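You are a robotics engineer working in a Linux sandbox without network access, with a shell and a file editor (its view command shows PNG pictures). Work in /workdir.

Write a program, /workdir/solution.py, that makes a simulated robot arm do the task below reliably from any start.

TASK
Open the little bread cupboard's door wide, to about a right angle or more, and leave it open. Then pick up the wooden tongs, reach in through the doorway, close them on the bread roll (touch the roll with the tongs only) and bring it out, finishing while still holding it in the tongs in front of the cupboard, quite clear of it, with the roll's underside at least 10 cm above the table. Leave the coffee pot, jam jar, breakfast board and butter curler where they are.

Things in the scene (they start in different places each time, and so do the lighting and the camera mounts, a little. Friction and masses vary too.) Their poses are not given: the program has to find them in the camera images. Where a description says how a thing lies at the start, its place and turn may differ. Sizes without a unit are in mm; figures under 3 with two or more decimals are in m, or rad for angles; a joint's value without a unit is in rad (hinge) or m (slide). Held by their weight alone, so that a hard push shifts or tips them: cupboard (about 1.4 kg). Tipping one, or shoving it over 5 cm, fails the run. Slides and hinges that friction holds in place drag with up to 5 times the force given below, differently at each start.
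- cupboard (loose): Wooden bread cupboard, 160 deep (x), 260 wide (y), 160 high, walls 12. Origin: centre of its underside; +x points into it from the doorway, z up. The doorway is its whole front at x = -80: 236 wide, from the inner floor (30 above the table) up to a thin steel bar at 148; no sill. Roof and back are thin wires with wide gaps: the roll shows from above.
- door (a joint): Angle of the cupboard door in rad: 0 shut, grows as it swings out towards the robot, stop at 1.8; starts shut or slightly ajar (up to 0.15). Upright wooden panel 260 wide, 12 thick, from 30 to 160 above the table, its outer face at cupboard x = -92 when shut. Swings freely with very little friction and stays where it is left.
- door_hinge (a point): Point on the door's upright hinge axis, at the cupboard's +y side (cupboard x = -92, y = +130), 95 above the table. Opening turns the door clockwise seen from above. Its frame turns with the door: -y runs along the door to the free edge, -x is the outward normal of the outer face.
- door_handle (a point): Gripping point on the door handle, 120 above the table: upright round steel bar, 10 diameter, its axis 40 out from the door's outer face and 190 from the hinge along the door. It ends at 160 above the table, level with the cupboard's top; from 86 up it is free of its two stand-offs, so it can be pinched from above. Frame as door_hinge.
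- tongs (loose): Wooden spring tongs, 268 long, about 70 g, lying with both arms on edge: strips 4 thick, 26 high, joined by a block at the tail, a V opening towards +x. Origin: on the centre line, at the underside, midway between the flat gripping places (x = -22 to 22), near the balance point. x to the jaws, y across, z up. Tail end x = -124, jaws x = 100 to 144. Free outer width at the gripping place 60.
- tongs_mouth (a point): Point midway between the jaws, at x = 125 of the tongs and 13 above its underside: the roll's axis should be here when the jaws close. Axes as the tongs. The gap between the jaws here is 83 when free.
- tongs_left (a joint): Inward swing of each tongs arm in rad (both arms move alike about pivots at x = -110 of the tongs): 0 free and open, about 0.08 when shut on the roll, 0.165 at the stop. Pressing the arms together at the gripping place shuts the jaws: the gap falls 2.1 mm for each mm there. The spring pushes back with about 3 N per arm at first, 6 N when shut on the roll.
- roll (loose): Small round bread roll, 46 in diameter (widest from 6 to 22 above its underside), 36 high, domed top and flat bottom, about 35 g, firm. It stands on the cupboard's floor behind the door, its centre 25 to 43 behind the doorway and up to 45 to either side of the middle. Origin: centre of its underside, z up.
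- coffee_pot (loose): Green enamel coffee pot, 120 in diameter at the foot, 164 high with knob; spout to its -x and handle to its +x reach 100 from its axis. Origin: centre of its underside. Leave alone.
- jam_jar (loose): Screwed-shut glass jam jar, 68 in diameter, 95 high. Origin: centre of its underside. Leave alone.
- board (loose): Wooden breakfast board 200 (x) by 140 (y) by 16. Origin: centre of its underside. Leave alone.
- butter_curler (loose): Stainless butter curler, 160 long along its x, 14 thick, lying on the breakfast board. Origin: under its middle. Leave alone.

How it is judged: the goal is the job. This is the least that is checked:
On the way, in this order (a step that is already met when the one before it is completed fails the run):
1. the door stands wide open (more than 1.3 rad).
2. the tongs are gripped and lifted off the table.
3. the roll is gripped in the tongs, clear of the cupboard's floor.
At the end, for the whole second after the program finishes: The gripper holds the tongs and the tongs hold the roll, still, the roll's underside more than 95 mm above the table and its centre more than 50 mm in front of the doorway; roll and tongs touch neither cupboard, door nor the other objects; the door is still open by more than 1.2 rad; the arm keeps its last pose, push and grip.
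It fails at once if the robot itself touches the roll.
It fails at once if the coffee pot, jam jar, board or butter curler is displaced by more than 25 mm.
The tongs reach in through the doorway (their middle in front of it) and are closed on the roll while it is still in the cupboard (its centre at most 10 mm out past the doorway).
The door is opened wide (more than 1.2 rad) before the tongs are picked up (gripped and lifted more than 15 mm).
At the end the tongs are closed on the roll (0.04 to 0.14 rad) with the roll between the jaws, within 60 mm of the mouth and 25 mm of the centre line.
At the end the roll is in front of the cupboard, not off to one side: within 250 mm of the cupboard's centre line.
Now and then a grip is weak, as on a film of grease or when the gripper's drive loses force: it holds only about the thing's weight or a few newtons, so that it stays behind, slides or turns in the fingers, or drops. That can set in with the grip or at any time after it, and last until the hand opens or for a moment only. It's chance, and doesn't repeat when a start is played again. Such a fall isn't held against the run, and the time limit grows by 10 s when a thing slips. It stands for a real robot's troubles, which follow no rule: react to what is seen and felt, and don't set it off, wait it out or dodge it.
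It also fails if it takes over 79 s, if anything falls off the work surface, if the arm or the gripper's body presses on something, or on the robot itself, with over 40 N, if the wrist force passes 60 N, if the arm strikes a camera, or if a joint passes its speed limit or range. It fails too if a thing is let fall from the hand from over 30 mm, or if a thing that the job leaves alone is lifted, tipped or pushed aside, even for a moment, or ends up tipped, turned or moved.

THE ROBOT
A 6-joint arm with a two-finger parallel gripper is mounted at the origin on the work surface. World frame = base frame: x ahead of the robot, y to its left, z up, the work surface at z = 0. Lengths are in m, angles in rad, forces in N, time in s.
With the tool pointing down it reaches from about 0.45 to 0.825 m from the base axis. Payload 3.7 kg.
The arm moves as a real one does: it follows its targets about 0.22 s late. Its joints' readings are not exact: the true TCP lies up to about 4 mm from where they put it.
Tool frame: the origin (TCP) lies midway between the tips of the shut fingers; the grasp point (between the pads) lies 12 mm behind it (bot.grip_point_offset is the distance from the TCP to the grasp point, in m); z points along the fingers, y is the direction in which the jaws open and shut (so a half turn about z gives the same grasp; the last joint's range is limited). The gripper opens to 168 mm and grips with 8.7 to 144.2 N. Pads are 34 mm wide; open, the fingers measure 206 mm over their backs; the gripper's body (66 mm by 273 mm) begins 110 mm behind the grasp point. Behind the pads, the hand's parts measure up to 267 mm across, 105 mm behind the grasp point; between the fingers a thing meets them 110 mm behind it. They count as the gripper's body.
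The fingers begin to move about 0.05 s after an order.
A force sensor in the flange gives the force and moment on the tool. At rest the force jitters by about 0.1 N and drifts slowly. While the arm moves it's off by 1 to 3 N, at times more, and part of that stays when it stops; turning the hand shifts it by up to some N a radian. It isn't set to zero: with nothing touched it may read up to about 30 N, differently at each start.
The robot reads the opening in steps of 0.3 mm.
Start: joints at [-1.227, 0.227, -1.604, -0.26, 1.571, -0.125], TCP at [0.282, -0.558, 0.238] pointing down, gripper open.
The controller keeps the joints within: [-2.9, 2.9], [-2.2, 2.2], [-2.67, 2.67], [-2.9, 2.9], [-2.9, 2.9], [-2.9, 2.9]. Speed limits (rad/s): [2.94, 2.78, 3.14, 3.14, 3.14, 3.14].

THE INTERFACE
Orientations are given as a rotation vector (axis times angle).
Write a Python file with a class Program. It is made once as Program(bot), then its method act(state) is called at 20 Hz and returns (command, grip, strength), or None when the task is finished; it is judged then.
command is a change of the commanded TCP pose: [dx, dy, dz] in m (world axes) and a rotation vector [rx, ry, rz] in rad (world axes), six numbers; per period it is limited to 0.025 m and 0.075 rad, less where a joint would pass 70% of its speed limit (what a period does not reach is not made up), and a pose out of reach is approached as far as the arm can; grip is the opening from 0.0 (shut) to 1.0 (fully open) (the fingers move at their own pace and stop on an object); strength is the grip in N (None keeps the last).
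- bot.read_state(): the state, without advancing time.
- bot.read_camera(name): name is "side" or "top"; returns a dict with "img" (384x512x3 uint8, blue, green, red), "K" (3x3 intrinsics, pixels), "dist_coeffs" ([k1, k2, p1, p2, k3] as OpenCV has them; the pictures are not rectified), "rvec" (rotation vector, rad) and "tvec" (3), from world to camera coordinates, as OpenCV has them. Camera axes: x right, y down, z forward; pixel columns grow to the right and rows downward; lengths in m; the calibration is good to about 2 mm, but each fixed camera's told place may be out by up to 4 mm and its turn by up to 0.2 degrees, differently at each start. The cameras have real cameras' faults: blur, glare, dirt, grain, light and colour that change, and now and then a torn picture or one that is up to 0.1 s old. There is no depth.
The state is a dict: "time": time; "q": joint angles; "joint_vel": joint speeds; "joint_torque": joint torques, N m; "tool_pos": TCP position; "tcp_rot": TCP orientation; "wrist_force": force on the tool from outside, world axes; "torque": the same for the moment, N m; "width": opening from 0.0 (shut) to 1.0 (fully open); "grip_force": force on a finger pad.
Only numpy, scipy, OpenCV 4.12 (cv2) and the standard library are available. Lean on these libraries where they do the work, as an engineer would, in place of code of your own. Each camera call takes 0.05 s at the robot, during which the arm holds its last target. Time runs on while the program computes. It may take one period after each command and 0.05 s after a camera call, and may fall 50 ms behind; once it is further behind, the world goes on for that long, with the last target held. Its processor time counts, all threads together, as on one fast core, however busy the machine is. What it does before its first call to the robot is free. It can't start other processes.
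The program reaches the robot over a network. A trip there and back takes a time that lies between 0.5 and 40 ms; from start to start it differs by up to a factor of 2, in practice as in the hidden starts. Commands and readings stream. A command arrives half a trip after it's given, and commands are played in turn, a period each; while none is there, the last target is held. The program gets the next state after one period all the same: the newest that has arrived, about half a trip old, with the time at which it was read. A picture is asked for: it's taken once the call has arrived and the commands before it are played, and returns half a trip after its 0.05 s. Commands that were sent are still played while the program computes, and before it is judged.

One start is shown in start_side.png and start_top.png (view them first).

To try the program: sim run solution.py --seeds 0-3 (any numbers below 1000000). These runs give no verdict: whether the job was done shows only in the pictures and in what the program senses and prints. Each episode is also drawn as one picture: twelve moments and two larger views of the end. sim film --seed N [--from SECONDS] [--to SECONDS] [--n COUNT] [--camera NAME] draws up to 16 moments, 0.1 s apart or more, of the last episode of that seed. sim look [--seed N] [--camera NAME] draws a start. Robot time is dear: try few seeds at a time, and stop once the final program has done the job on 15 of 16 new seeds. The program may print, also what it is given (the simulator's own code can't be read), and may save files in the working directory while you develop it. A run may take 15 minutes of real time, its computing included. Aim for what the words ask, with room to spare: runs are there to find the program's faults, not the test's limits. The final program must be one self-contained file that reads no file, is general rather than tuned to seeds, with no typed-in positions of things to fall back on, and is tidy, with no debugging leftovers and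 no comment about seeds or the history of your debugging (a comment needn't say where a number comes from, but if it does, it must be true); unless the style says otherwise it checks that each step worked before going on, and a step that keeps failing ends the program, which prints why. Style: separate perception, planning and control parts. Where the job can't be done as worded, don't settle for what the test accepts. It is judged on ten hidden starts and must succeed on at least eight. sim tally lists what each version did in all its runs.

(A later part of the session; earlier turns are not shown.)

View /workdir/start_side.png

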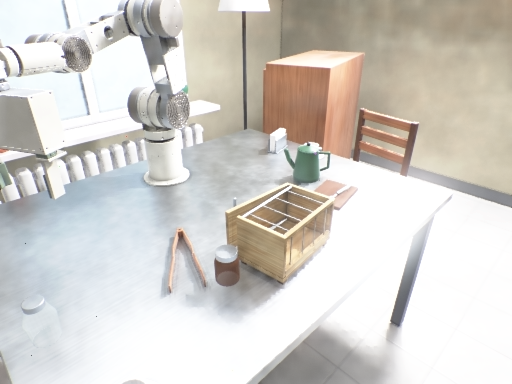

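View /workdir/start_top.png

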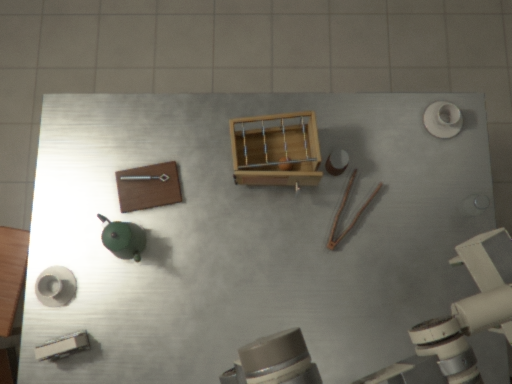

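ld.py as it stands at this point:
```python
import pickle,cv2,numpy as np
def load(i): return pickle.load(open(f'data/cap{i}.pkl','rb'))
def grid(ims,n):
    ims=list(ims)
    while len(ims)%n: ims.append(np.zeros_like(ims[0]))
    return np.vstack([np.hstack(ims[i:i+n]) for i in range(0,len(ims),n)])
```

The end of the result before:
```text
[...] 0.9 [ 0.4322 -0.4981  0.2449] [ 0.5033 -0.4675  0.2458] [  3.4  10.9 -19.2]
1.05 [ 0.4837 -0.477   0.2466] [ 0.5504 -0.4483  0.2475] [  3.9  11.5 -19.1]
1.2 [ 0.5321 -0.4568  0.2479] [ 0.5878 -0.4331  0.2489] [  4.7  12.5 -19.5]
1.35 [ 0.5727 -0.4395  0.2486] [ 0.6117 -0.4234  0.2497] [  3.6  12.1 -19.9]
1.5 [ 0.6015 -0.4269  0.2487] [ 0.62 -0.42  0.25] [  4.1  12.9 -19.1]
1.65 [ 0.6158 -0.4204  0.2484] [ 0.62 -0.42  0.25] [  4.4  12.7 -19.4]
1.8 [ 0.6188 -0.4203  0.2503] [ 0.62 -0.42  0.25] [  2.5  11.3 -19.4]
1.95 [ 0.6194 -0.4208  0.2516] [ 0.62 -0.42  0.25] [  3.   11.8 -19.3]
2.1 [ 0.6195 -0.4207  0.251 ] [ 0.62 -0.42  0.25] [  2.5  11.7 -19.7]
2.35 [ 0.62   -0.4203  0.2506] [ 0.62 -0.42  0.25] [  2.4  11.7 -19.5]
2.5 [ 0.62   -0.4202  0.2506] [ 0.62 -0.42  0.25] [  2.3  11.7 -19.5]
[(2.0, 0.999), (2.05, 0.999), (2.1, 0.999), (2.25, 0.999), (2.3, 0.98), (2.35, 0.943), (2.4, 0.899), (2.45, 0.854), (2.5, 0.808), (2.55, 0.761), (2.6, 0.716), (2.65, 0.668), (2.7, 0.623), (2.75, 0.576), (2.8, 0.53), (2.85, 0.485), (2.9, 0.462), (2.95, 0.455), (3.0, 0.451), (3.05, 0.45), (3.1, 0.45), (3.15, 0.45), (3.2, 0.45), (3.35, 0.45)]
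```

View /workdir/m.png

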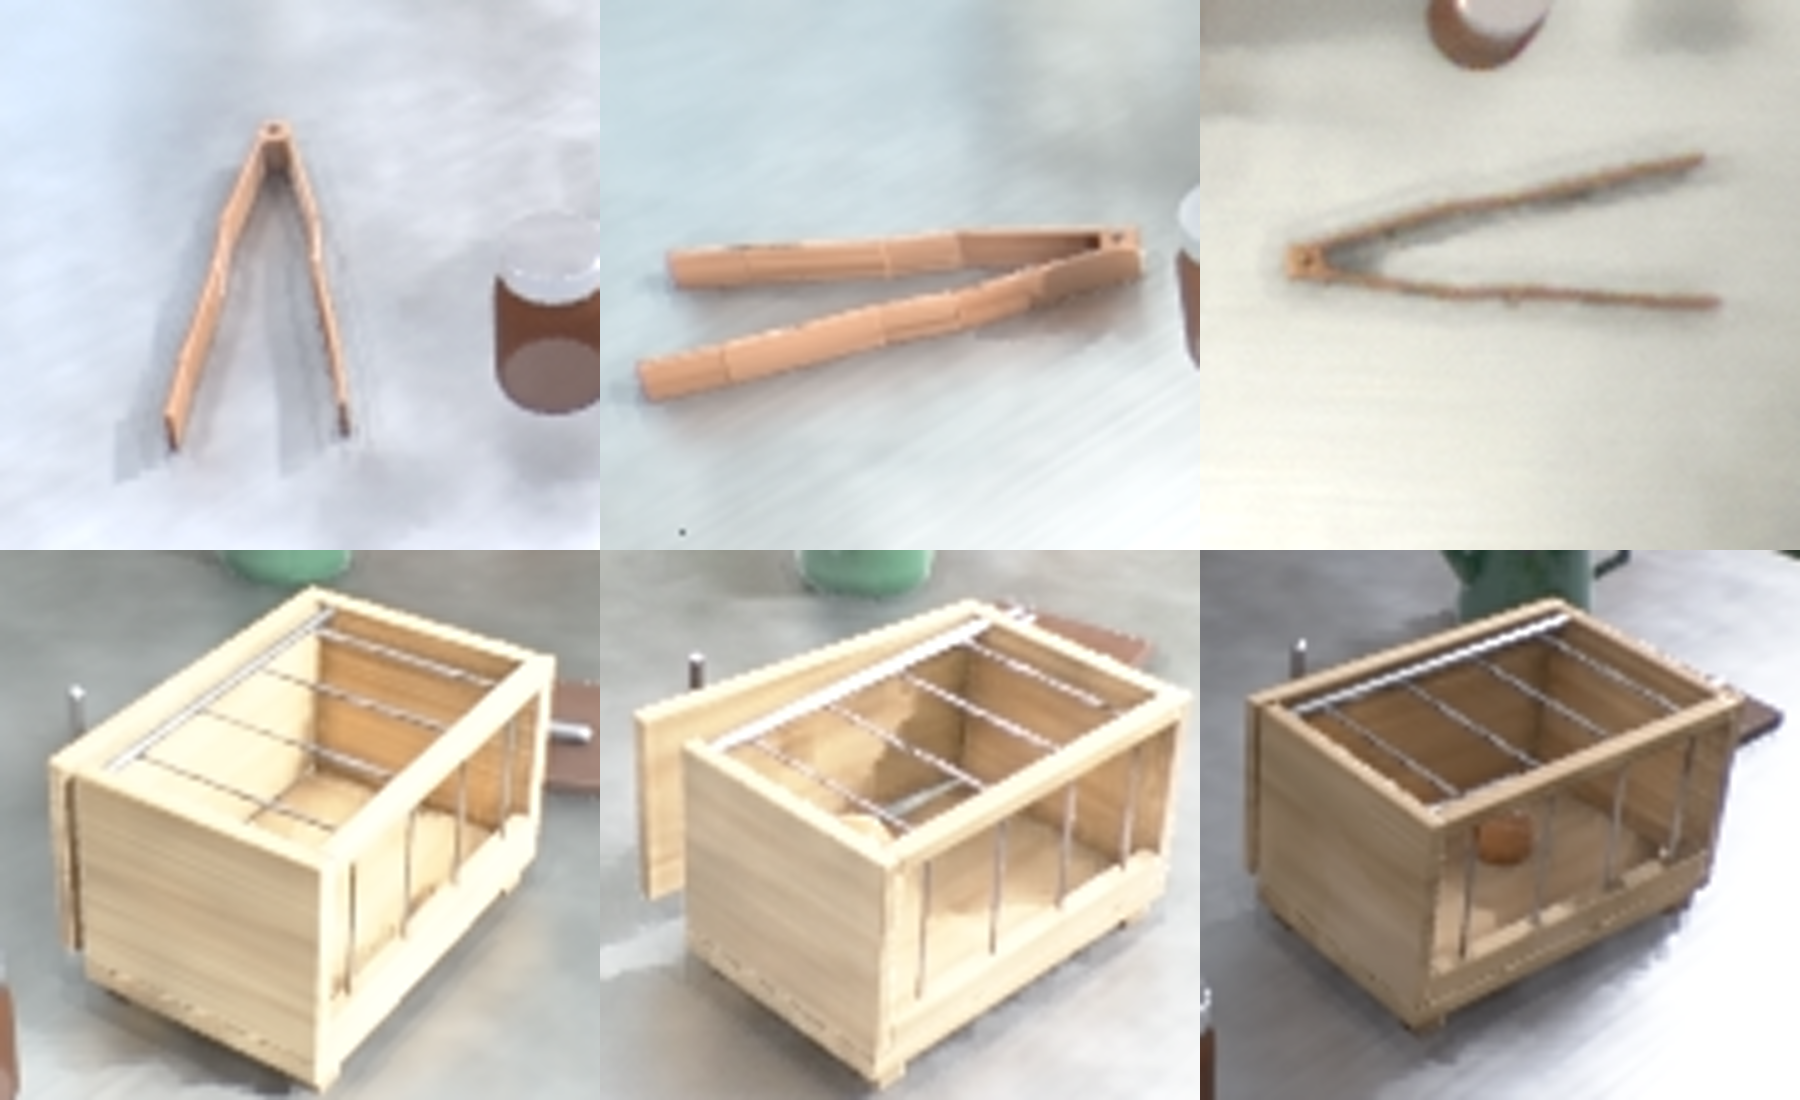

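```bash
cd /workdir; cat > p1.py <<'E'
"""Open the bread cupboard, pick up the tongs and fetch the roll with them.

Parts: shapes (what things look like), perception (where they are), planning (how the
hand may move), control (moving it) and the task that ties them together.
Lengths are in m, angles in rad, forces in N.
"""
from dataclasses import dataclass, replace
from itertools import product

import cv2
import numpy as np
from scipy.ndimage import maximum_filter
from scipy.optimize import minimize
from scipy.spatial.transform import Rotation

cv2.setNumThreads(1)


class Setback(Exception):
    """A step did not work; the message says why."""


# ======================================================================================
# Shapes. A thing is a list of convex solids, each an array of corner points.
# ======================================================================================

FLOOR_Z = 0.030
CUPBOARD_TOP = 0.160
DOORWAY_X = -0.080
HINGE = (-0.092, 0.130, 0.0)            # in the cupboard's frame
HANDLE = (-0.040, -0.190, 0.0)          # in the door's frame
TONGS_HEIGHT = 0.026
TONGS_WIDTH = 0.060                     # over the gripping places, when free
TONGS_PIVOT = -0.110
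TONGS_ARM = ((-0.124, 0.008), (-0.110, 0.008), (-0.022, 0.026), (0.022, 0.029),
             (0.100, 0.0415), (0.144, 0.045))   # middle line of the left strip
ROLL_RADIUS = 0.023
JAR_RADIUS, JAR_HEIGHT = 0.034, 0.095


def frame(x=0.0, y=0.0, z=0.0, yaw=0.0, pitch=0.0):
    """4x4 transform; a positive pitch dips the x axis."""
    c, s, cp, sp = np.cos(yaw), np.sin(yaw), np.cos(pitch), np.sin(pitch)
    return np.array([[c * cp, -s, c * sp, x], [s * cp, c, s * sp, y],
                     [-sp, 0.0, cp, z], [0.0, 0.0, 0.0, 1.0]])


def apply(transform, points):
    return np.asarray(points) @ transform[:3, :3].T + transform[:3, 3]


def wrap(angle):
    return (angle + np.pi) % (2 * np.pi) - np.pi


def box(xs, ys, zs):
    return np.array(list(product(xs, ys, zs)))


def lathe(profile):
    """Solid of revolution about z from (radius, height) pairs."""
    turn = np.linspace(0, 2 * np.pi, 16, endpoint=False)
    return np.array([(r * np.cos(a), r * np.sin(a), z) for r, z in profile for a in turn])


CUPBOARD_SOLIDS = [box((-0.08, 0.08), (0.118, 0.13), (0.018, CUPBOARD_TOP)),
                   box((-0.08, 0.08), (-0.13, -0.118), (0.018, CUPBOARD_TOP)),
                   box((-0.08, 0.08), (-0.13, 0.13), (0.018, FLOOR_Z)),
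                   box((0.068, 0.08), (-0.13, 0.13), (FLOOR_Z, 0.045)),
                   box((0.068, 0.08), (-0.13, 0.13), (0.148, CUPBOARD_TOP))]
DOOR_SOLID = box((0.0, 0.012), (-0.26, 0.0), (FLOOR_Z, CUPBOARD_TOP))
ROLL_SOLID = lathe(((0.019, 0.0), (ROLL_RADIUS, 0.006), (ROLL_RADIUS, 0.022),
                    (0.017, 0.031), (0.007, 0.036)))
JAM_SOLID = lathe(((0.032, 0.003), (0.032, 0.075)))
LID_SOLID = lathe(((JAR_RADIUS, 0.078), (JAR_RADIUS, JAR_HEIGHT)))


def tongs_solids(swing=0.0):
    """The tongs in their own frame, with each arm swung inwards by `swing`."""
    line = [(x, y - swing * max(x - TONGS_PIVOT, 0.0)) for x, y in TONGS_ARM]
    solids = [box((-0.124, -0.102), (-0.008, 0.008), (0.0, TONGS_HEIGHT))]
    for side, ends in product((-1, 1), zip(line, line[1:])):
        solids.append(np.array([(x, side * y + dy, z) for (x, y), dy, z in
                                product(ends, (-0.002, 0.002), (0.0, TONGS_HEIGHT))]))
    return solids


def placed(transform, solids):
    return [apply(transform, solid) for solid in solids]


@dataclass(frozen=True)
class Cupboard:
    x: float
    y: float
    yaw: float
    door: float

    @property
    def frame(self):
        return frame(self.x, self.y, 0.0, self.yaw)

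    @property
    def door_frame(self):
        return self.frame @ frame(*HINGE, -self.door)

    def solids(self):
        return placed(self.frame, CUPBOARD_SOLIDS) + [apply(self.door_frame, DOOR_SOLID)]


# ======================================================================================
# Perception. Wood, bread and jam are warm in colour and the table is not, so outlines of
# the known shapes are fitted to the edges of a red-over-blue picture.
# ======================================================================================

SEARCH_X, SEARCH_Y = (0.20, 1.00), (-0.70, 0.55)    # the table in front of the arm
CELL = 0.003                                        # size of a cell of the plan view
EDGE_BLUR = 1.0                                     # px
SUPERSAMPLE = 4


class View:
    """The median of a few pictures from one camera, with its calibration."""

    def __init__(self, shots, shift=(0.0, 0.0, 0.0)):
        shot = shots[0]
        self.K, self.dist, self.rvec = shot["K"], shot["dist_coeffs"], shot["rvec"]
        self.rotation = cv2.Rodrigues(self.rvec)[0]
        self.tvec = shot["tvec"] - self.rotation @ shift
        self.centre = -self.rotation.T @ self.tvec
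        self.image = np.median([s["img"] for s in shots], axis=0).astype(np.float32)
        self.log = np.log(cv2.GaussianBlur(self.image, (0, 0), 0.6) + 6.0)
        warmth = self.log[..., 2] - self.log[..., 0]
        table = np.median(self.plan(warmth, 0.0, cell=0.03))
        self.warmth = np.clip(warmth - table, -0.05, 0.8)
        self.edges = -cv2.Laplacian(cv2.GaussianBlur(self.warmth, (0, 0), EDGE_BLUR), -1)

    def project(self, points):
        local = np.reshape(points, (-1, 3)) @ self.rotation.T + self.tvec
        x, y = local[:, 0] / local[:, 2], local[:, 1] / local[:, 2]
        k1, k2, p1, p2, k3 = self.dist
        r2 = x * x + y * y
        radial = 1 + r2 * (k1 + r2 * (k2 + r2 * k3))
        bent = np.c_[x * radial + 2 * p1 * x * y + p2 * (r2 + 2 * x * x),
                     y * radial + 2 * p2 * x * y + p1 * (r2 + 2 * y * y)]
        return bent * self.K.diagonal()[:2] + self.K[:2, 2]

    def sample(self, picture, points):
        """Values of `picture` at a 2-D array of world points."""
        pixels = self.project(points).astype(np.float32).reshape(*points.shape[:2], 2)
        return cv2.remap(picture, pixels, None, cv2.INTER_LINEAR, borderMode=cv2.BORDER_REPLICATE)

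    def plan(self, picture, z, cell=CELL):
        """`picture` laid out on the level plane at height z: columns are x, rows are y."""
        x, y = np.meshgrid(np.arange(*SEARCH_X, cell), np.arange(*SEARCH_Y, cell))
        return self.sample(picture, np.dstack([x, y, np.full_like(x, z)]))

    def outline(self, solids, hidden_by=()):
        """Share of each pixel that the solids cover, and the window of the picture it is for."""
        shapes = [*solids, *hidden_by]
        pixels = self.project(np.vstack(shapes))
        size = np.array(self.warmth.shape[::-1])
        low = np.clip(np.floor(pixels.min(0)).astype(int) - 4, 0, size - 2)
        high = np.clip(np.ceil(pixels.max(0)).astype(int) + 5, low + 2, size)
        fine = np.round(((pixels - low + 0.5) * SUPERSAMPLE - 0.5) * 16).astype(np.int32)
        canvas = np.zeros((high - low)[::-1] * SUPERSAMPLE, np.uint8)
        for i, corners in enumerate(np.split(fine, np.cumsum([len(s) for s in shapes])[:-1])):
            cv2.fillConvexPoly(canvas, cv2.convexHull(corners), 255 * (i < len(solids)), shift=4)
        cover = cv2.resize(canvas, tuple(high - low), interpolation=cv2.INTER_AREA)
        return cover.astype(np.float32) / 255, np.s_[low[1]:high[1], low[0]:high[0]]

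    def outside(self, solids, margin=2):
        """1 where the picture shows none of the solids, 0 within `margin` pixels of them."""
        covered = np.zeros(self.warmth.shape, np.uint8)
        cover, window = self.outline(solids)
        covered[window] = cover > 0
        return 1.0 - cv2.dilate(covered, np.ones((2 * margin + 1,) * 2)).astype(np.float32)

    def match(self, solids, hidden_by=()):
        """How well the solids' outline lies on warm edges: (score, mean step across it)."""
        cover, window = self.outline(solids, hidden_by)
        smooth = cv2.GaussianBlur(cover, (0, 0), EDGE_BLUR)
        energy = 1e-3 - float(np.vdot(cover, cv2.Laplacian(smooth, -1)))
        overlap = float(np.vdot(cover, self.edges[window]))
        return overlap / np.sqrt(energy), overlap / energy

    def information(self, point):
        """Weight of this camera's idea of a place on the table: less along its line of sight."""
        ray = np.append(point, 0.0) - self.centre
        ray /= np.linalg.norm(ray)
        return np.eye(2) - np.outer(ray[:2], ray[:2])


def climb(score, start, steps):
    """The parameters near `start` that make `score` greatest, and that score."""
    start, steps = np.asarray(start, float), np.asarray(steps, float)
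    simplex = np.vstack([np.zeros(len(start)), np.eye(len(start))])
    best = minimize(lambda u: -score(start + u * steps), simplex[0], method="Nelder-Mead",
                    options=dict(initial_simplex=simplex, xatol=0.06, fatol=np.inf, maxfev=160))
    return start + best.x * steps, -best.fun


def sweep(plan, draw, yaws):
    """Match a drawing, turned to each yaw, all over a plan view: [(score, x, y, yaw)], best first.

    `draw(to_cells)` returns a template whose middle is the thing's origin.
    """
    found = []
    for yaw in yaws:
        template = draw(lambda points: apply(frame(yaw=yaw), points)[:, :2] / CELL)
        response = cv2.filter2D(plan, -1, template, borderType=cv2.BORDER_CONSTANT)
        _, score, _, (column, row) = cv2.minMaxLoc(response)
        found.append((score, SEARCH_X[0] + column * CELL, SEARCH_Y[0] + row * CELL, yaw))
    return sorted(found, reverse=True)


def stencil(solids, rim):
    """A `draw` for sweep: the solids from above, less a band of blur `rim` (cells) round them."""
    half = int(max(np.hypot(*s[:, :2].T).max() for s in solids) / CELL + 2 * rim)

    def draw(to_cells):
        canvas = np.zeros((2 * half + 1,) * 2, np.uint8)
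        for solid in solids:
            corners = np.round((to_cells(solid) + half) * 16).astype(np.int32)
            cv2.fillConvexPoly(canvas, cv2.convexHull(corners), 1, shift=4)
        shape = canvas.astype(np.float32)
        return (cv2.GaussianBlur(shape, (0, 0), rim / 4) - cv2.GaussianBlur(shape, (0, 0), rim))
    return draw


def peaks(plan, count):
    """Places (x, y) of the highest separate peaks of a plan view."""
    rows, columns = np.nonzero((plan == maximum_filter(plan, 15)) & (plan > 0))
    order = np.argsort(-plan[rows, columns])[:count]
    return np.c_[SEARCH_X[0] + columns[order] * CELL, SEARCH_Y[0] + rows[order] * CELL]


def blend(views, places):
    """One place on the table from each camera's own."""
    weights = [view.information(place) for view, place in zip(views, places)]
    return np.linalg.solve(sum(weights), sum(w @ p for w, p in zip(weights, places)))


def find_cupboard(top, known=None):
    """The cupboard and its door angle as the top camera has them."""
    if known is None:
        plan = top.plan(np.minimum(top.warmth, 0.4), 0.11)
        body = box((-0.11, 0.09), (-0.135, 0.135), (0.0,))
        place = sweep(plan, stencil([body], 8), np.arange(-0.6, 0.61, 0.06))[0][1:]
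    else:
        place = (known.x, known.y, known.yaw)

    def score(p):
        return top.match(Cupboard(*p).solids())[0]
    for steps in ((0.008, 0.008, 0.04, 0.06), (0.002, 0.002, 0.015, 0.03)):
        door = max(np.arange(0.0, 1.85, 0.03), key=lambda angle: score((*place, angle)))
        fit, _ = climb(score, (*place, door), steps)
        place = fit[:3]
    cupboard = Cupboard(*fit)
    if top.match(cupboard.solids())[1] < 0.15:
        raise Setback("the cupboard cannot be made out")
    return cupboard


def reconcile(top, side, cupboard):
    """Shifts of the two cameras that make them agree about the cupboard."""
    def score(p):
        return side.match(replace(cupboard, x=p[0], y=p[1]).solids())[0]
    seen_top = np.array([cupboard.x, cupboard.y])
    start = max((seen_top + d for d in product(np.arange(-0.016, 0.017, 0.004), repeat=2)), key=score)
    seen_side, _ = climb(score, start, (0.002, 0.002))
    if np.linalg.norm(seen_side - seen_top) > 0.025:
        return np.zeros(3), np.zeros(3)
    agreed = blend((top, side), (seen_top, seen_side))
    return np.append(agreed - seen_top, 0.0), np.append(agreed - seen_side, 0.0)


def find_tongs(top, side, cupboard):
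    """(x, y, yaw) of the tongs lying on the table."""
    solids = tongs_solids()
    thin = cv2.morphologyEx(top.warmth, cv2.MORPH_TOPHAT, np.ones((9, 9)))
    plan = top.plan(np.minimum(thin, 0.3) * top.outside(cupboard.solids()), TONGS_HEIGHT / 2)
    guesses = sweep(plan, stencil(solids, 4), np.arange(-np.pi, np.pi, 0.08))

    def lying(p):
        return placed(frame(p[0], p[1], 0.0, p[2]), solids)
    fits = [climb(lambda p: top.match(lying(p))[0], guess[1:], (0.004, 0.004, 0.03))
            for guess in guesses[:3]]
    pose, _ = max(fits, key=lambda fit: fit[1])
    if top.match(lying(pose))[1] < 0.12:
        raise Setback("the tongs cannot be made out")
    return pose


def find_jar(top, side, others):
    """(x, y) of the jam jar; `others` are the solids of the things already found."""
    def score(p):
        at = frame(*p)
        return sum(view.match([apply(at, JAM_SOLID)], [apply(at, LID_SOLID)])[0] for view in (top, side))
    plans = [cv2.GaussianBlur(view.plan(np.maximum(view.warmth, 0) * view.outside(others, 1), 0.025), (0, 0), 5)
             for view in (top, side)]
    small = cv2.morphologyEx(plans[0], cv2.MORPH_TOPHAT, np.ones((27, 27)))
    fits = [climb(score, guess, (0.008, 0.008)) for guess in peaks(small * plans[1], 5)]
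    return max(fits, key=lambda fit: fit[1])[0]
E
cat > t1.py <<'E'
from ld import *
from p1 import *
import time,sys
def draw(v,sol,win,s=3):
    im=(255*(v.image/np.percentile(v.image[win],98)).clip(0,1)**.8).astype('u1')
    im=cv2.resize(im,None,fx=s,fy=s,interpolation=cv2.INTER_CUBIC)
    for so in sol:
        cv2.polylines(im,[cv2.convexHull((((v.project(so)+.5)*s-.5)*16).astype('i4'))],True,(0,255,0),1,cv2.LINE_AA,4)
    return im[win[0].start*s:win[0].stop*s,win[1].start*s:win[1].stop*s]
if __name__=='__main__':
  out=[]
  for i in range(12):
    d=load(i);t=time.process_time()
    top,side=View(d['top']),View(d['side']);c=find_cupboard(top);t1=time.process_time()
    a,b=reconcile(top,side,c);top,side=View(d['top'],a),View(d['side'],b);c=replace(c,x=c.x+a[0],y=c.y+a[1]);t2=time.process_time()
    tg=find_tongs(top,side,c);ts=placed(frame(tg[0],tg[1],0,tg[2]),tongs_solids());t3=time.process_time()
    tg2,_=climb(lambda p:side.match(placed(frame(p[0],p[1],0,p[2]),tongs_solids()))[0],tg,(.004,.004,.02))
    j=find_jar(top,side,c.solids()+ts)
    T=np.linalg.inv(frame(tg[0],tg[1],0,tg[2]))
    print(i,np.round([c.x,c.y,c.yaw,c.door],3),(a[:2]*1e3).round(1),(b[:2]*1e3).round(1),tg.round(3),((tg2-tg)*1e3).round(1),'jar',apply(T,[*j,0])[:2].round(3),np.round([v.match(s)[1] for s in (c.solids(),ts) for v in (top,side)],2),np.round(np.diff([t,t1,t2,t3,time.process_time()]),2))
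    sol=c.solids()+ts+[apply(frame(*j),JAM_SOLID),apply(c.door_frame,box((-.045,-.035),(-.195,-.185),(.08,.16)))]
    out.append(np.hstack([draw(top,sol,np.s_[95:285,180:440],2),draw(side,sol,np.s_[150:340,80:380],2)]))
  cv2.imwrite('m.png',grid(out[:8],2))
E
python3 t1.py
```

View /workdir/m.png

```text
0 [ 0.711 -0.054 -0.174  0.103] [-0.1  0.1] [ 0.2 -0.2] [ 0.453 -0.329 -0.449] [-5.1 -0.3  8.4] jar [0.157 0.127] [0.27 0.24 0.27 0.26] [0.47 0.09 0.57 0.15]
1 [ 0.705 -0.026  0.158  0.026] [0. 0.] [0. 0.] [ 0.498 -0.379 -2.132] [ 6.2 -8.1 -1.5] jar [-0.174  0.08 ] [0.23 0.06 0.29 0.15] [0.52 0.08 0.61 0.16]
2 [ 0.71   0.087 -0.142  0.014] [ 0.3 -0.7] [-1.1  1.8] [ 0.53  -0.277 -0.622] [0.6 2.6 2.2] jar [0.109 0.165] [0.33 0.23 0.27 0.21] [0.53 0.09 0.61 0.18]
3 [0.724 0.046 0.04  0.024] [ 1.8 -0.7] [-3.3  3. ] [ 0.505 -0.287 -1.476] [-2.9 11.9 -3.2] jar [0.011 0.152] [0.31 0.21 0.19 0.3 ] [0.51 0.08 0.63 0.19]
4 [ 0.728 -0.032 -0.147  0.047] [4.7 0.4] [-6.8  2.6] [ 0.582 -0.33   1.316] [-6.3  4.8 25.7] jar [ 0.077 -0.11 ] [0.32 0.2  0.28 0.16] [0.52 0.08 0.59 0.18]
5 [ 0.732  0.016 -0.076  0.14 ] [ 0.4 -3.6] [-3.4  7.7] [ 0.482 -0.339  0.703] [-2.2 11.5 11.2] jar [ 0.034 -0.094] [0.25 0.13 0.24 0.09] [0.53 0.08 0.64 0.17]
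6 [ 0.686  0.073 -0.041  0.013] [ 0.1 -1. ] [-1.2  2.4] [ 0.474 -0.324 -2.856] [  4.8  10.1 -10.6] jar [-0.062  0.105] [0.28 0.07 0.34 0.12] [0.51 0.08 0.63 0.19]
7 [ 0.712 -0.012 -0.093  0.094] [0.9 1.5] [-0.1 -2.4] [ 0.541 -0.32   1.593] [-3.7  1.1 15.5] jar [ 0.081 -0.137] [0.33 0.19 0.24 0.24] [0.51 0.08 0.59 0.19]
8 [ 0.722 -0.006  0.101  0.093] [0.2 0.3] [-0.  -0.5] [ 0.44  -0.271 -1.169] [-3.4  2.4  9.8] jar [0.092 0.21 ] [0.31 0.18 0.19 0.26] [0.47 0.08 0.63 0.22]
9 [ 0.655 -0.146  0.096  0.124] [-2.7 -1.6] [3.5 0.8] [ 0.372 -0.249 -2.482] [ 4.2  3.3 -2.8] jar [-0.079  0.241] [0.23 0.19 0.21 0.15] [0.52 0.08 0.6  0.2 ]
10 [ 0.733  0.057 -0.125  0.054] [-0.   3.2] [ 2.9 -7. ] [ 0.466 -0.359 -1.877] [-1.5 -2.3 13.8] jar [-0.38   0.121] [0.34 0.15 0.27 0.21] [0.51 0.08 0.6  0.18]
11 [ 0.685 -0.112 -0.169  0.129] [ 3.1 -1. ] [-5.5  3.7] [ 0.46  -0.408  1.116] [-5.4  6.8  6. ] jar [ 0.077 -0.113] [0.24 0.2  0.19 0.18] [0.48 0.07 0.63 0.18]
```

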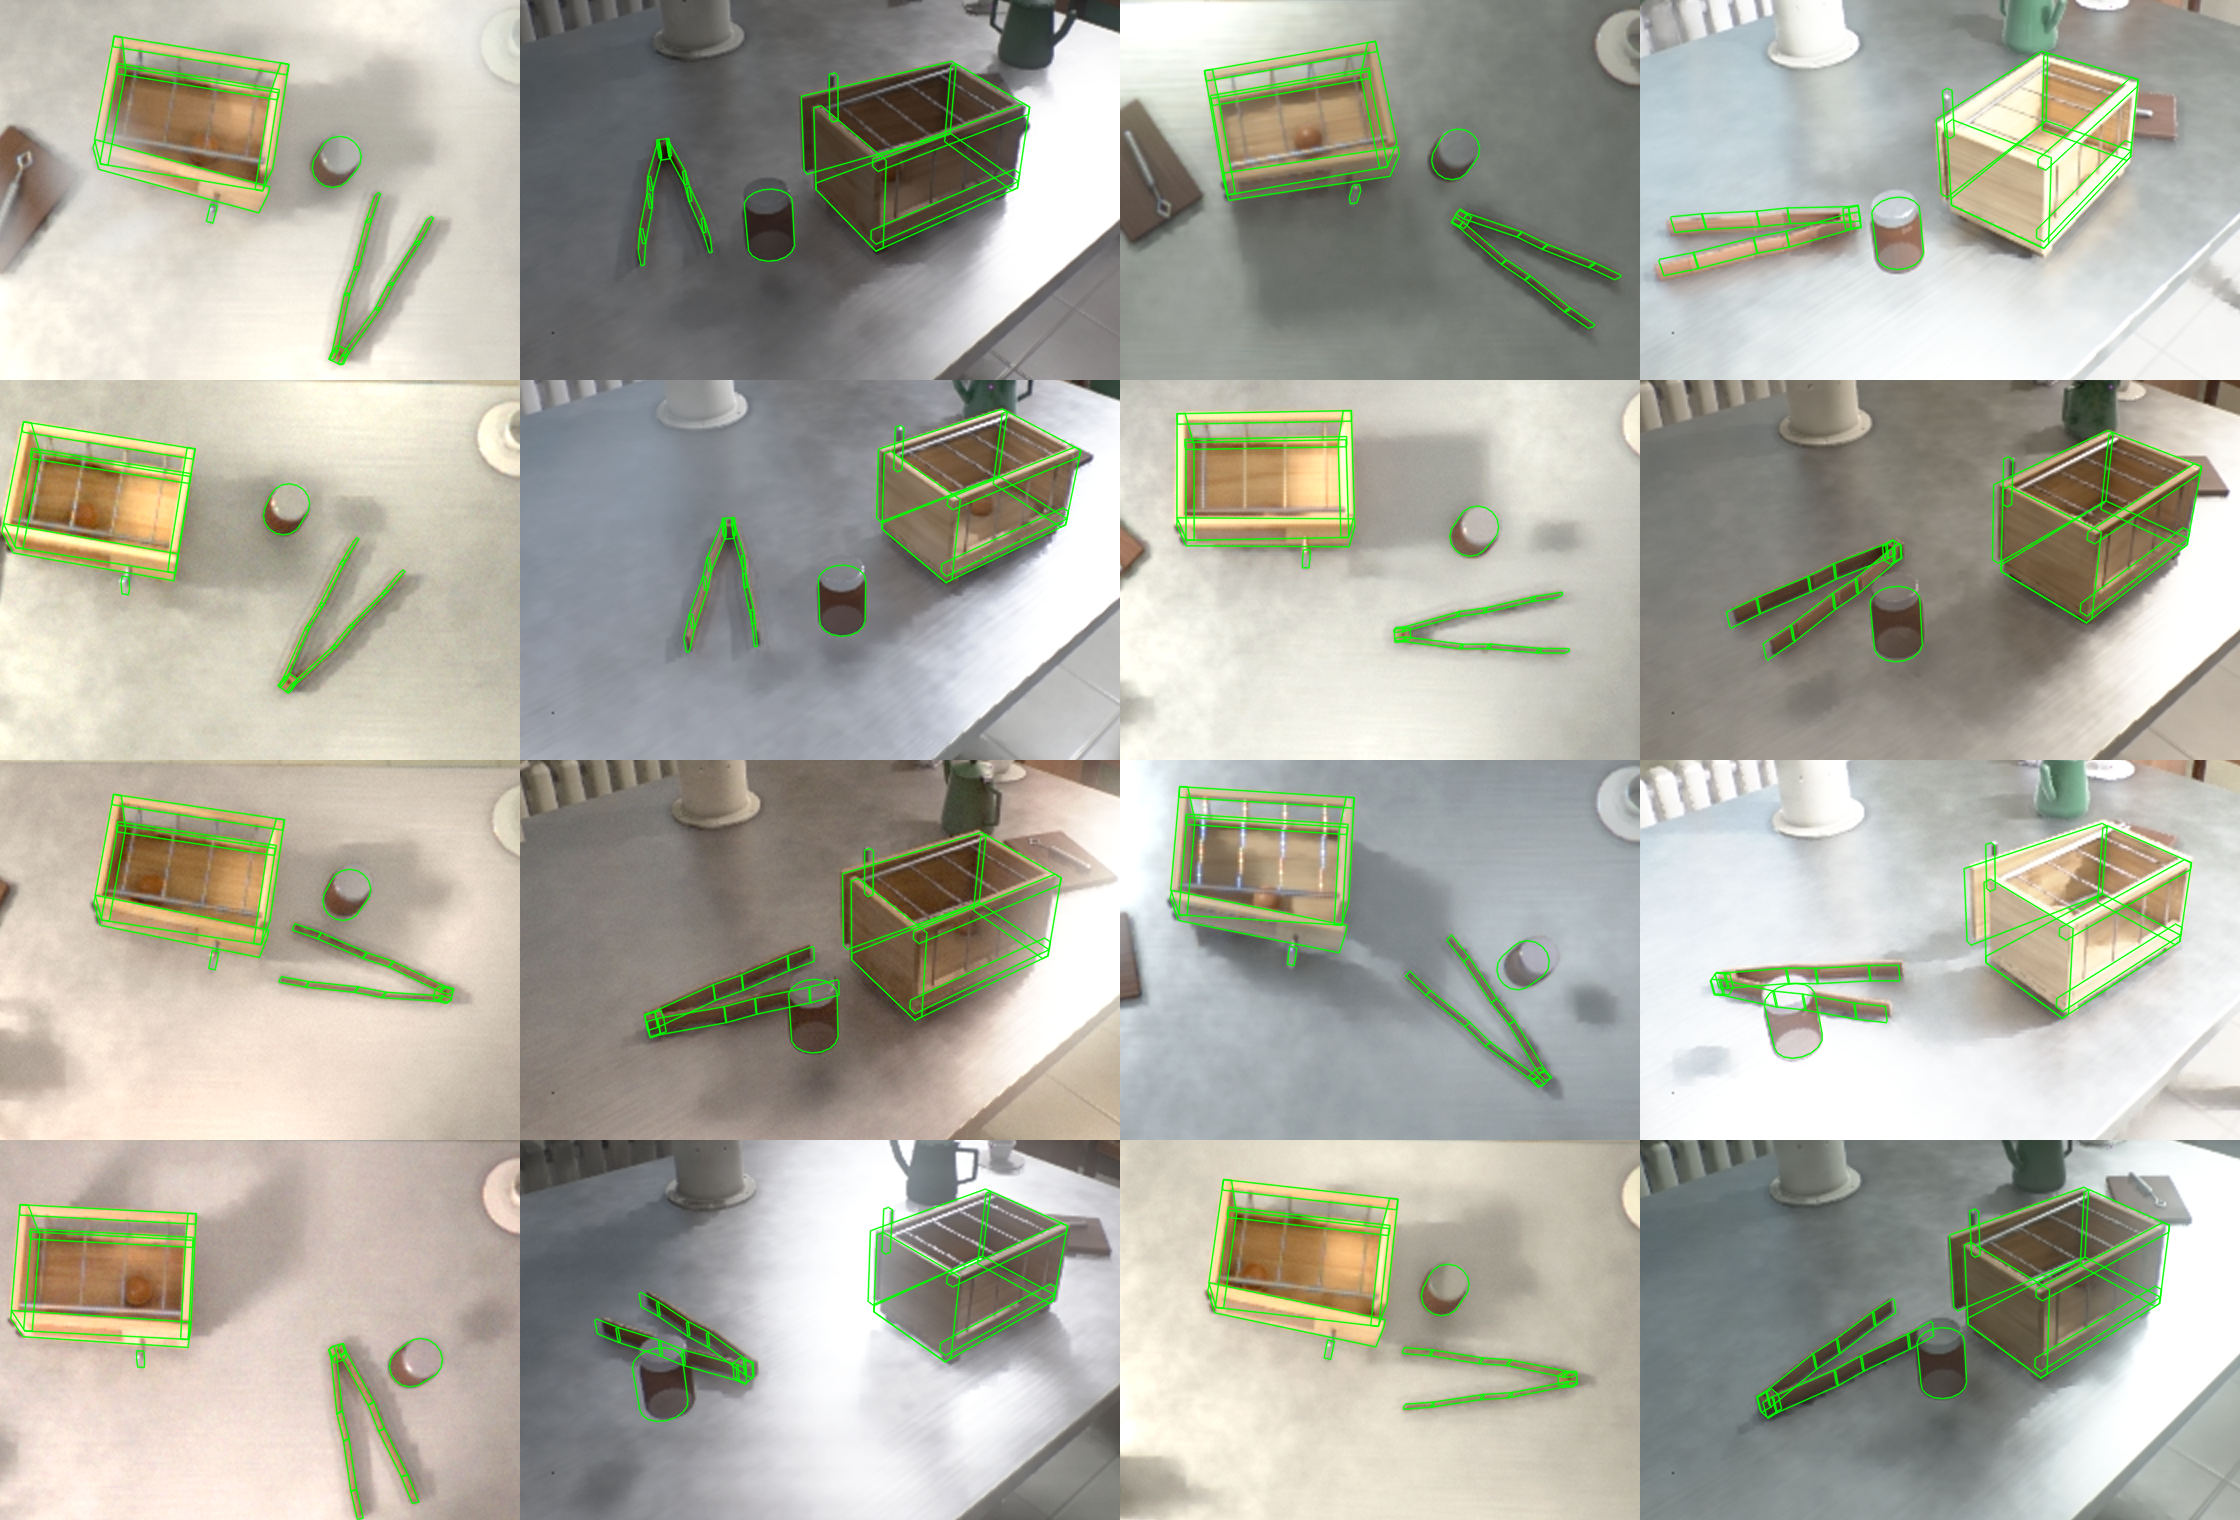

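```bash
cd /workdir; cat > t2.py <<'E'
from ld import *
import p1
from p1 import *
V=[];C=[];T=[]
for i in range(12):
    d=load(i);top,side=View(d['top']),View(d['side']);c=find_cupboard(top);t=find_tongs(top,side,c)
    V.append((top,side));C.append([np.array([c.x,c.y,c.yaw,c.door]) for _ in 'ab']);T.append([t.copy(),t.copy()])
def ts(s):
    p1.TONGS_ARM=((-0.124,s[0]),(-0.110,s[1]),(-0.022,s[2]),(0.022,s[3]),(0.1,s[4]),(0.144,s[5])); return tongs_solids()
def sc(v,p,so): return v.match(placed(frame(p[0],p[1],0,p[2]),so))[0]
s=np.array([.008,.008,.026,.029,.0415,.045])
for it in range(4):
    so=ts(s)
    for v,t in zip(V,T):
        for k in (0,1): t[k]=climb(lambda p:sc(v[k],p,so),t[k],(.004,.004,.02))[0]
    def tot(s):
        so=ts(s); return sum(sc(v[k],t[k],so) for v,t in zip(V,T) for k in (0,1))
    s,f=climb(tot,s,[.002]*6);print((s*1e3).round(1),f)
def cs(s):
    p1.CUPBOARD_SOLIDS=[box((-0.08, 0.08), (0.118, 0.13), (s[0], CUPBOARD_TOP)),
                   box((-0.08, 0.08), (-0.13, -0.118), (s[0], CUPBOARD_TOP)),
                   box((-0.08, 0.08), (-0.13, 0.13), (s[0], FLOOR_Z)),
                   box((0.068, 0.08), (-0.13, 0.13), (FLOOR_Z, s[1])),
                   box((0.068, 0.08), (-0.13, 0.13), (s[2], CUPBOARD_TOP))]
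s=np.array([.018,.045,.148])
for it in range(3):
    cs(s)
    for v,c in zip(V,C):
        for k in (0,1): c[k]=climb(lambda p:v[k].match(Cupboard(*p).solids())[0],c[k],(.004,.004,.02,.03))[0]
    def tot(s):
        cs(s); return sum(v[k].match(Cupboard(*c[k]).solids())[0] for v,c in zip(V,C) for k in (0,1))
    s,f=climb(tot,s,[.004]*3);print((s*1e3).round(1),f)
for i,(c,t) in enumerate(zip(C,T)): print(i,((c[1]-c[0])*1e3).round(1),((t[1]-t[0])*1e3).round(1),t[0].round(3))
cv2.imwrite('m.png',grid([cv2.resize((V[i][1].warmth[150:300,200:380]*300+20).clip(0,255).astype('u1'),None,fx=3,fy=3,interpolation=cv2.INTER_CUBIC) for i in (1,3,5,6,10,11)],3))
E
python3 t2.py
```

View /workdir/m.png

```text
[ 6.   7.1 27.2 29.1 41.5 45.9] 65.13886030756021
[ 5.8  7.1 27.2 29.1 41.5 45.9] 65.25813302927678
[ 5.6  7.1 27.2 29.2 41.5 45.9] 65.27862482437213
[ 5.5  7.1 27.2 29.1 41.5 45.8] 65.28690179731434
[ 17.7  46.1 148. ] 68.87903302269183
[ 17.7  46.1 148. ] 68.95657439195642
[ 17.7  46.1 148. ] 68.98255949415892
0 [ -4.9  -0.6  27.6 -41.4] [-4.7 -0.1  4.9] [ 0.454 -0.329 -0.447]
1 [ 11.8 -23.5  60.  -40.2] [ 6.1 -8.2  1.1] [ 0.498 -0.379 -2.134]
2 [ -1.5  -4.3  56.  -27.8] [2.1 0.3 3. ] [ 0.53  -0.277 -0.622]
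3 [  3.3  -4.2  37.2 -45. ] [ 3.   7.5 -8.5] [ 0.503 -0.287 -1.474]
4 [  9.1  -3.6  -7.9 -20.2] [ 5.2  2.6 25.4] [ 0.577 -0.33   1.316]
5 [  2.  -10.9   8.2 -68.1] [1.1 0.2 3. ] [ 0.482 -0.335  0.702]
6 [ 0.8 -0.3 19.7  3. ] [  5.5   6.6 -13.8] [ 0.473 -0.323 -2.855]
7 [  0.2   3.8 -22.5  -3.4] [-2.7  5.  16. ] [ 0.54  -0.321  1.593]
8 [ -3.   -3.4  33.3 -42.6] [-2.2  2.3  3.5] [ 0.44  -0.271 -1.169]
9 [-4.9 -0.6 20.2 24.5] [-2.2  0.6 -3.5] [ 0.376 -0.247 -2.482]
10 [ -7.5   9.1  51.3 -23.1] [-4.4  9.1 18.6] [ 0.466 -0.363 -1.877]
11 [  6.7  -5.2  -1.3 -31.8] [3.1 1.6 6.3] [ 0.457 -0.406  1.116]
```

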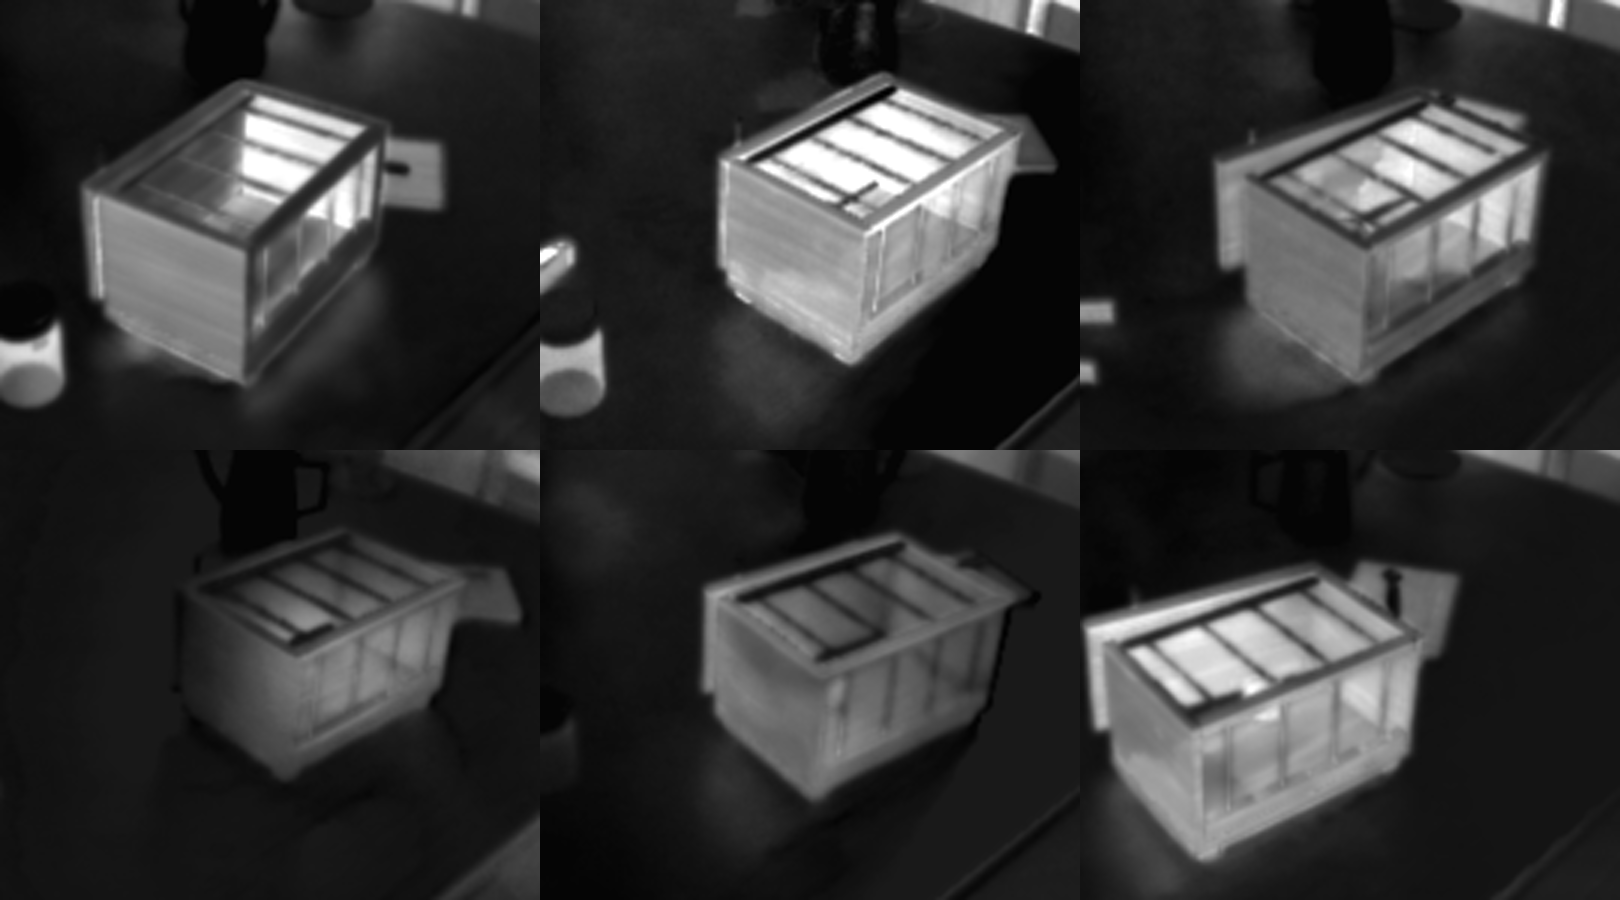

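```bash
cd /workdir; cat > t3.py <<'E'
from ld import *
from p1 import *
out=[]
for i in range(12):
    d=load(i);top=View(d['top']);c=find_cupboard(top)
    x,y=np.meshgrid(np.arange(-.11,.08,.001),np.arange(-.13,.13,.001),indexing='ij')
    P=apply(c.frame,np.dstack([x,y,x*0+.05]))[::-1,::-1]
    L=top.sample(top.log,P); I=top.sample(top.image,P)
    rg=L[...,2]-L[...,1];gb=L[...,1]-L[...,0]
    def n(a,s): return cv2.cvtColor(((a-np.median(a[40:140,30:230]))*s+100).clip(0,255).astype('u1'),cv2.COLOR_GRAY2BGR)
    out.append(np.hstack([(I/np.percentile(I,98)*255).clip(0,255).astype('u1'),n(rg,500),n(rg-.6*gb,600)]))
cv2.imwrite('m.png',grid(out,2))
E
python3 t3.py
```

View /workdir/m.png

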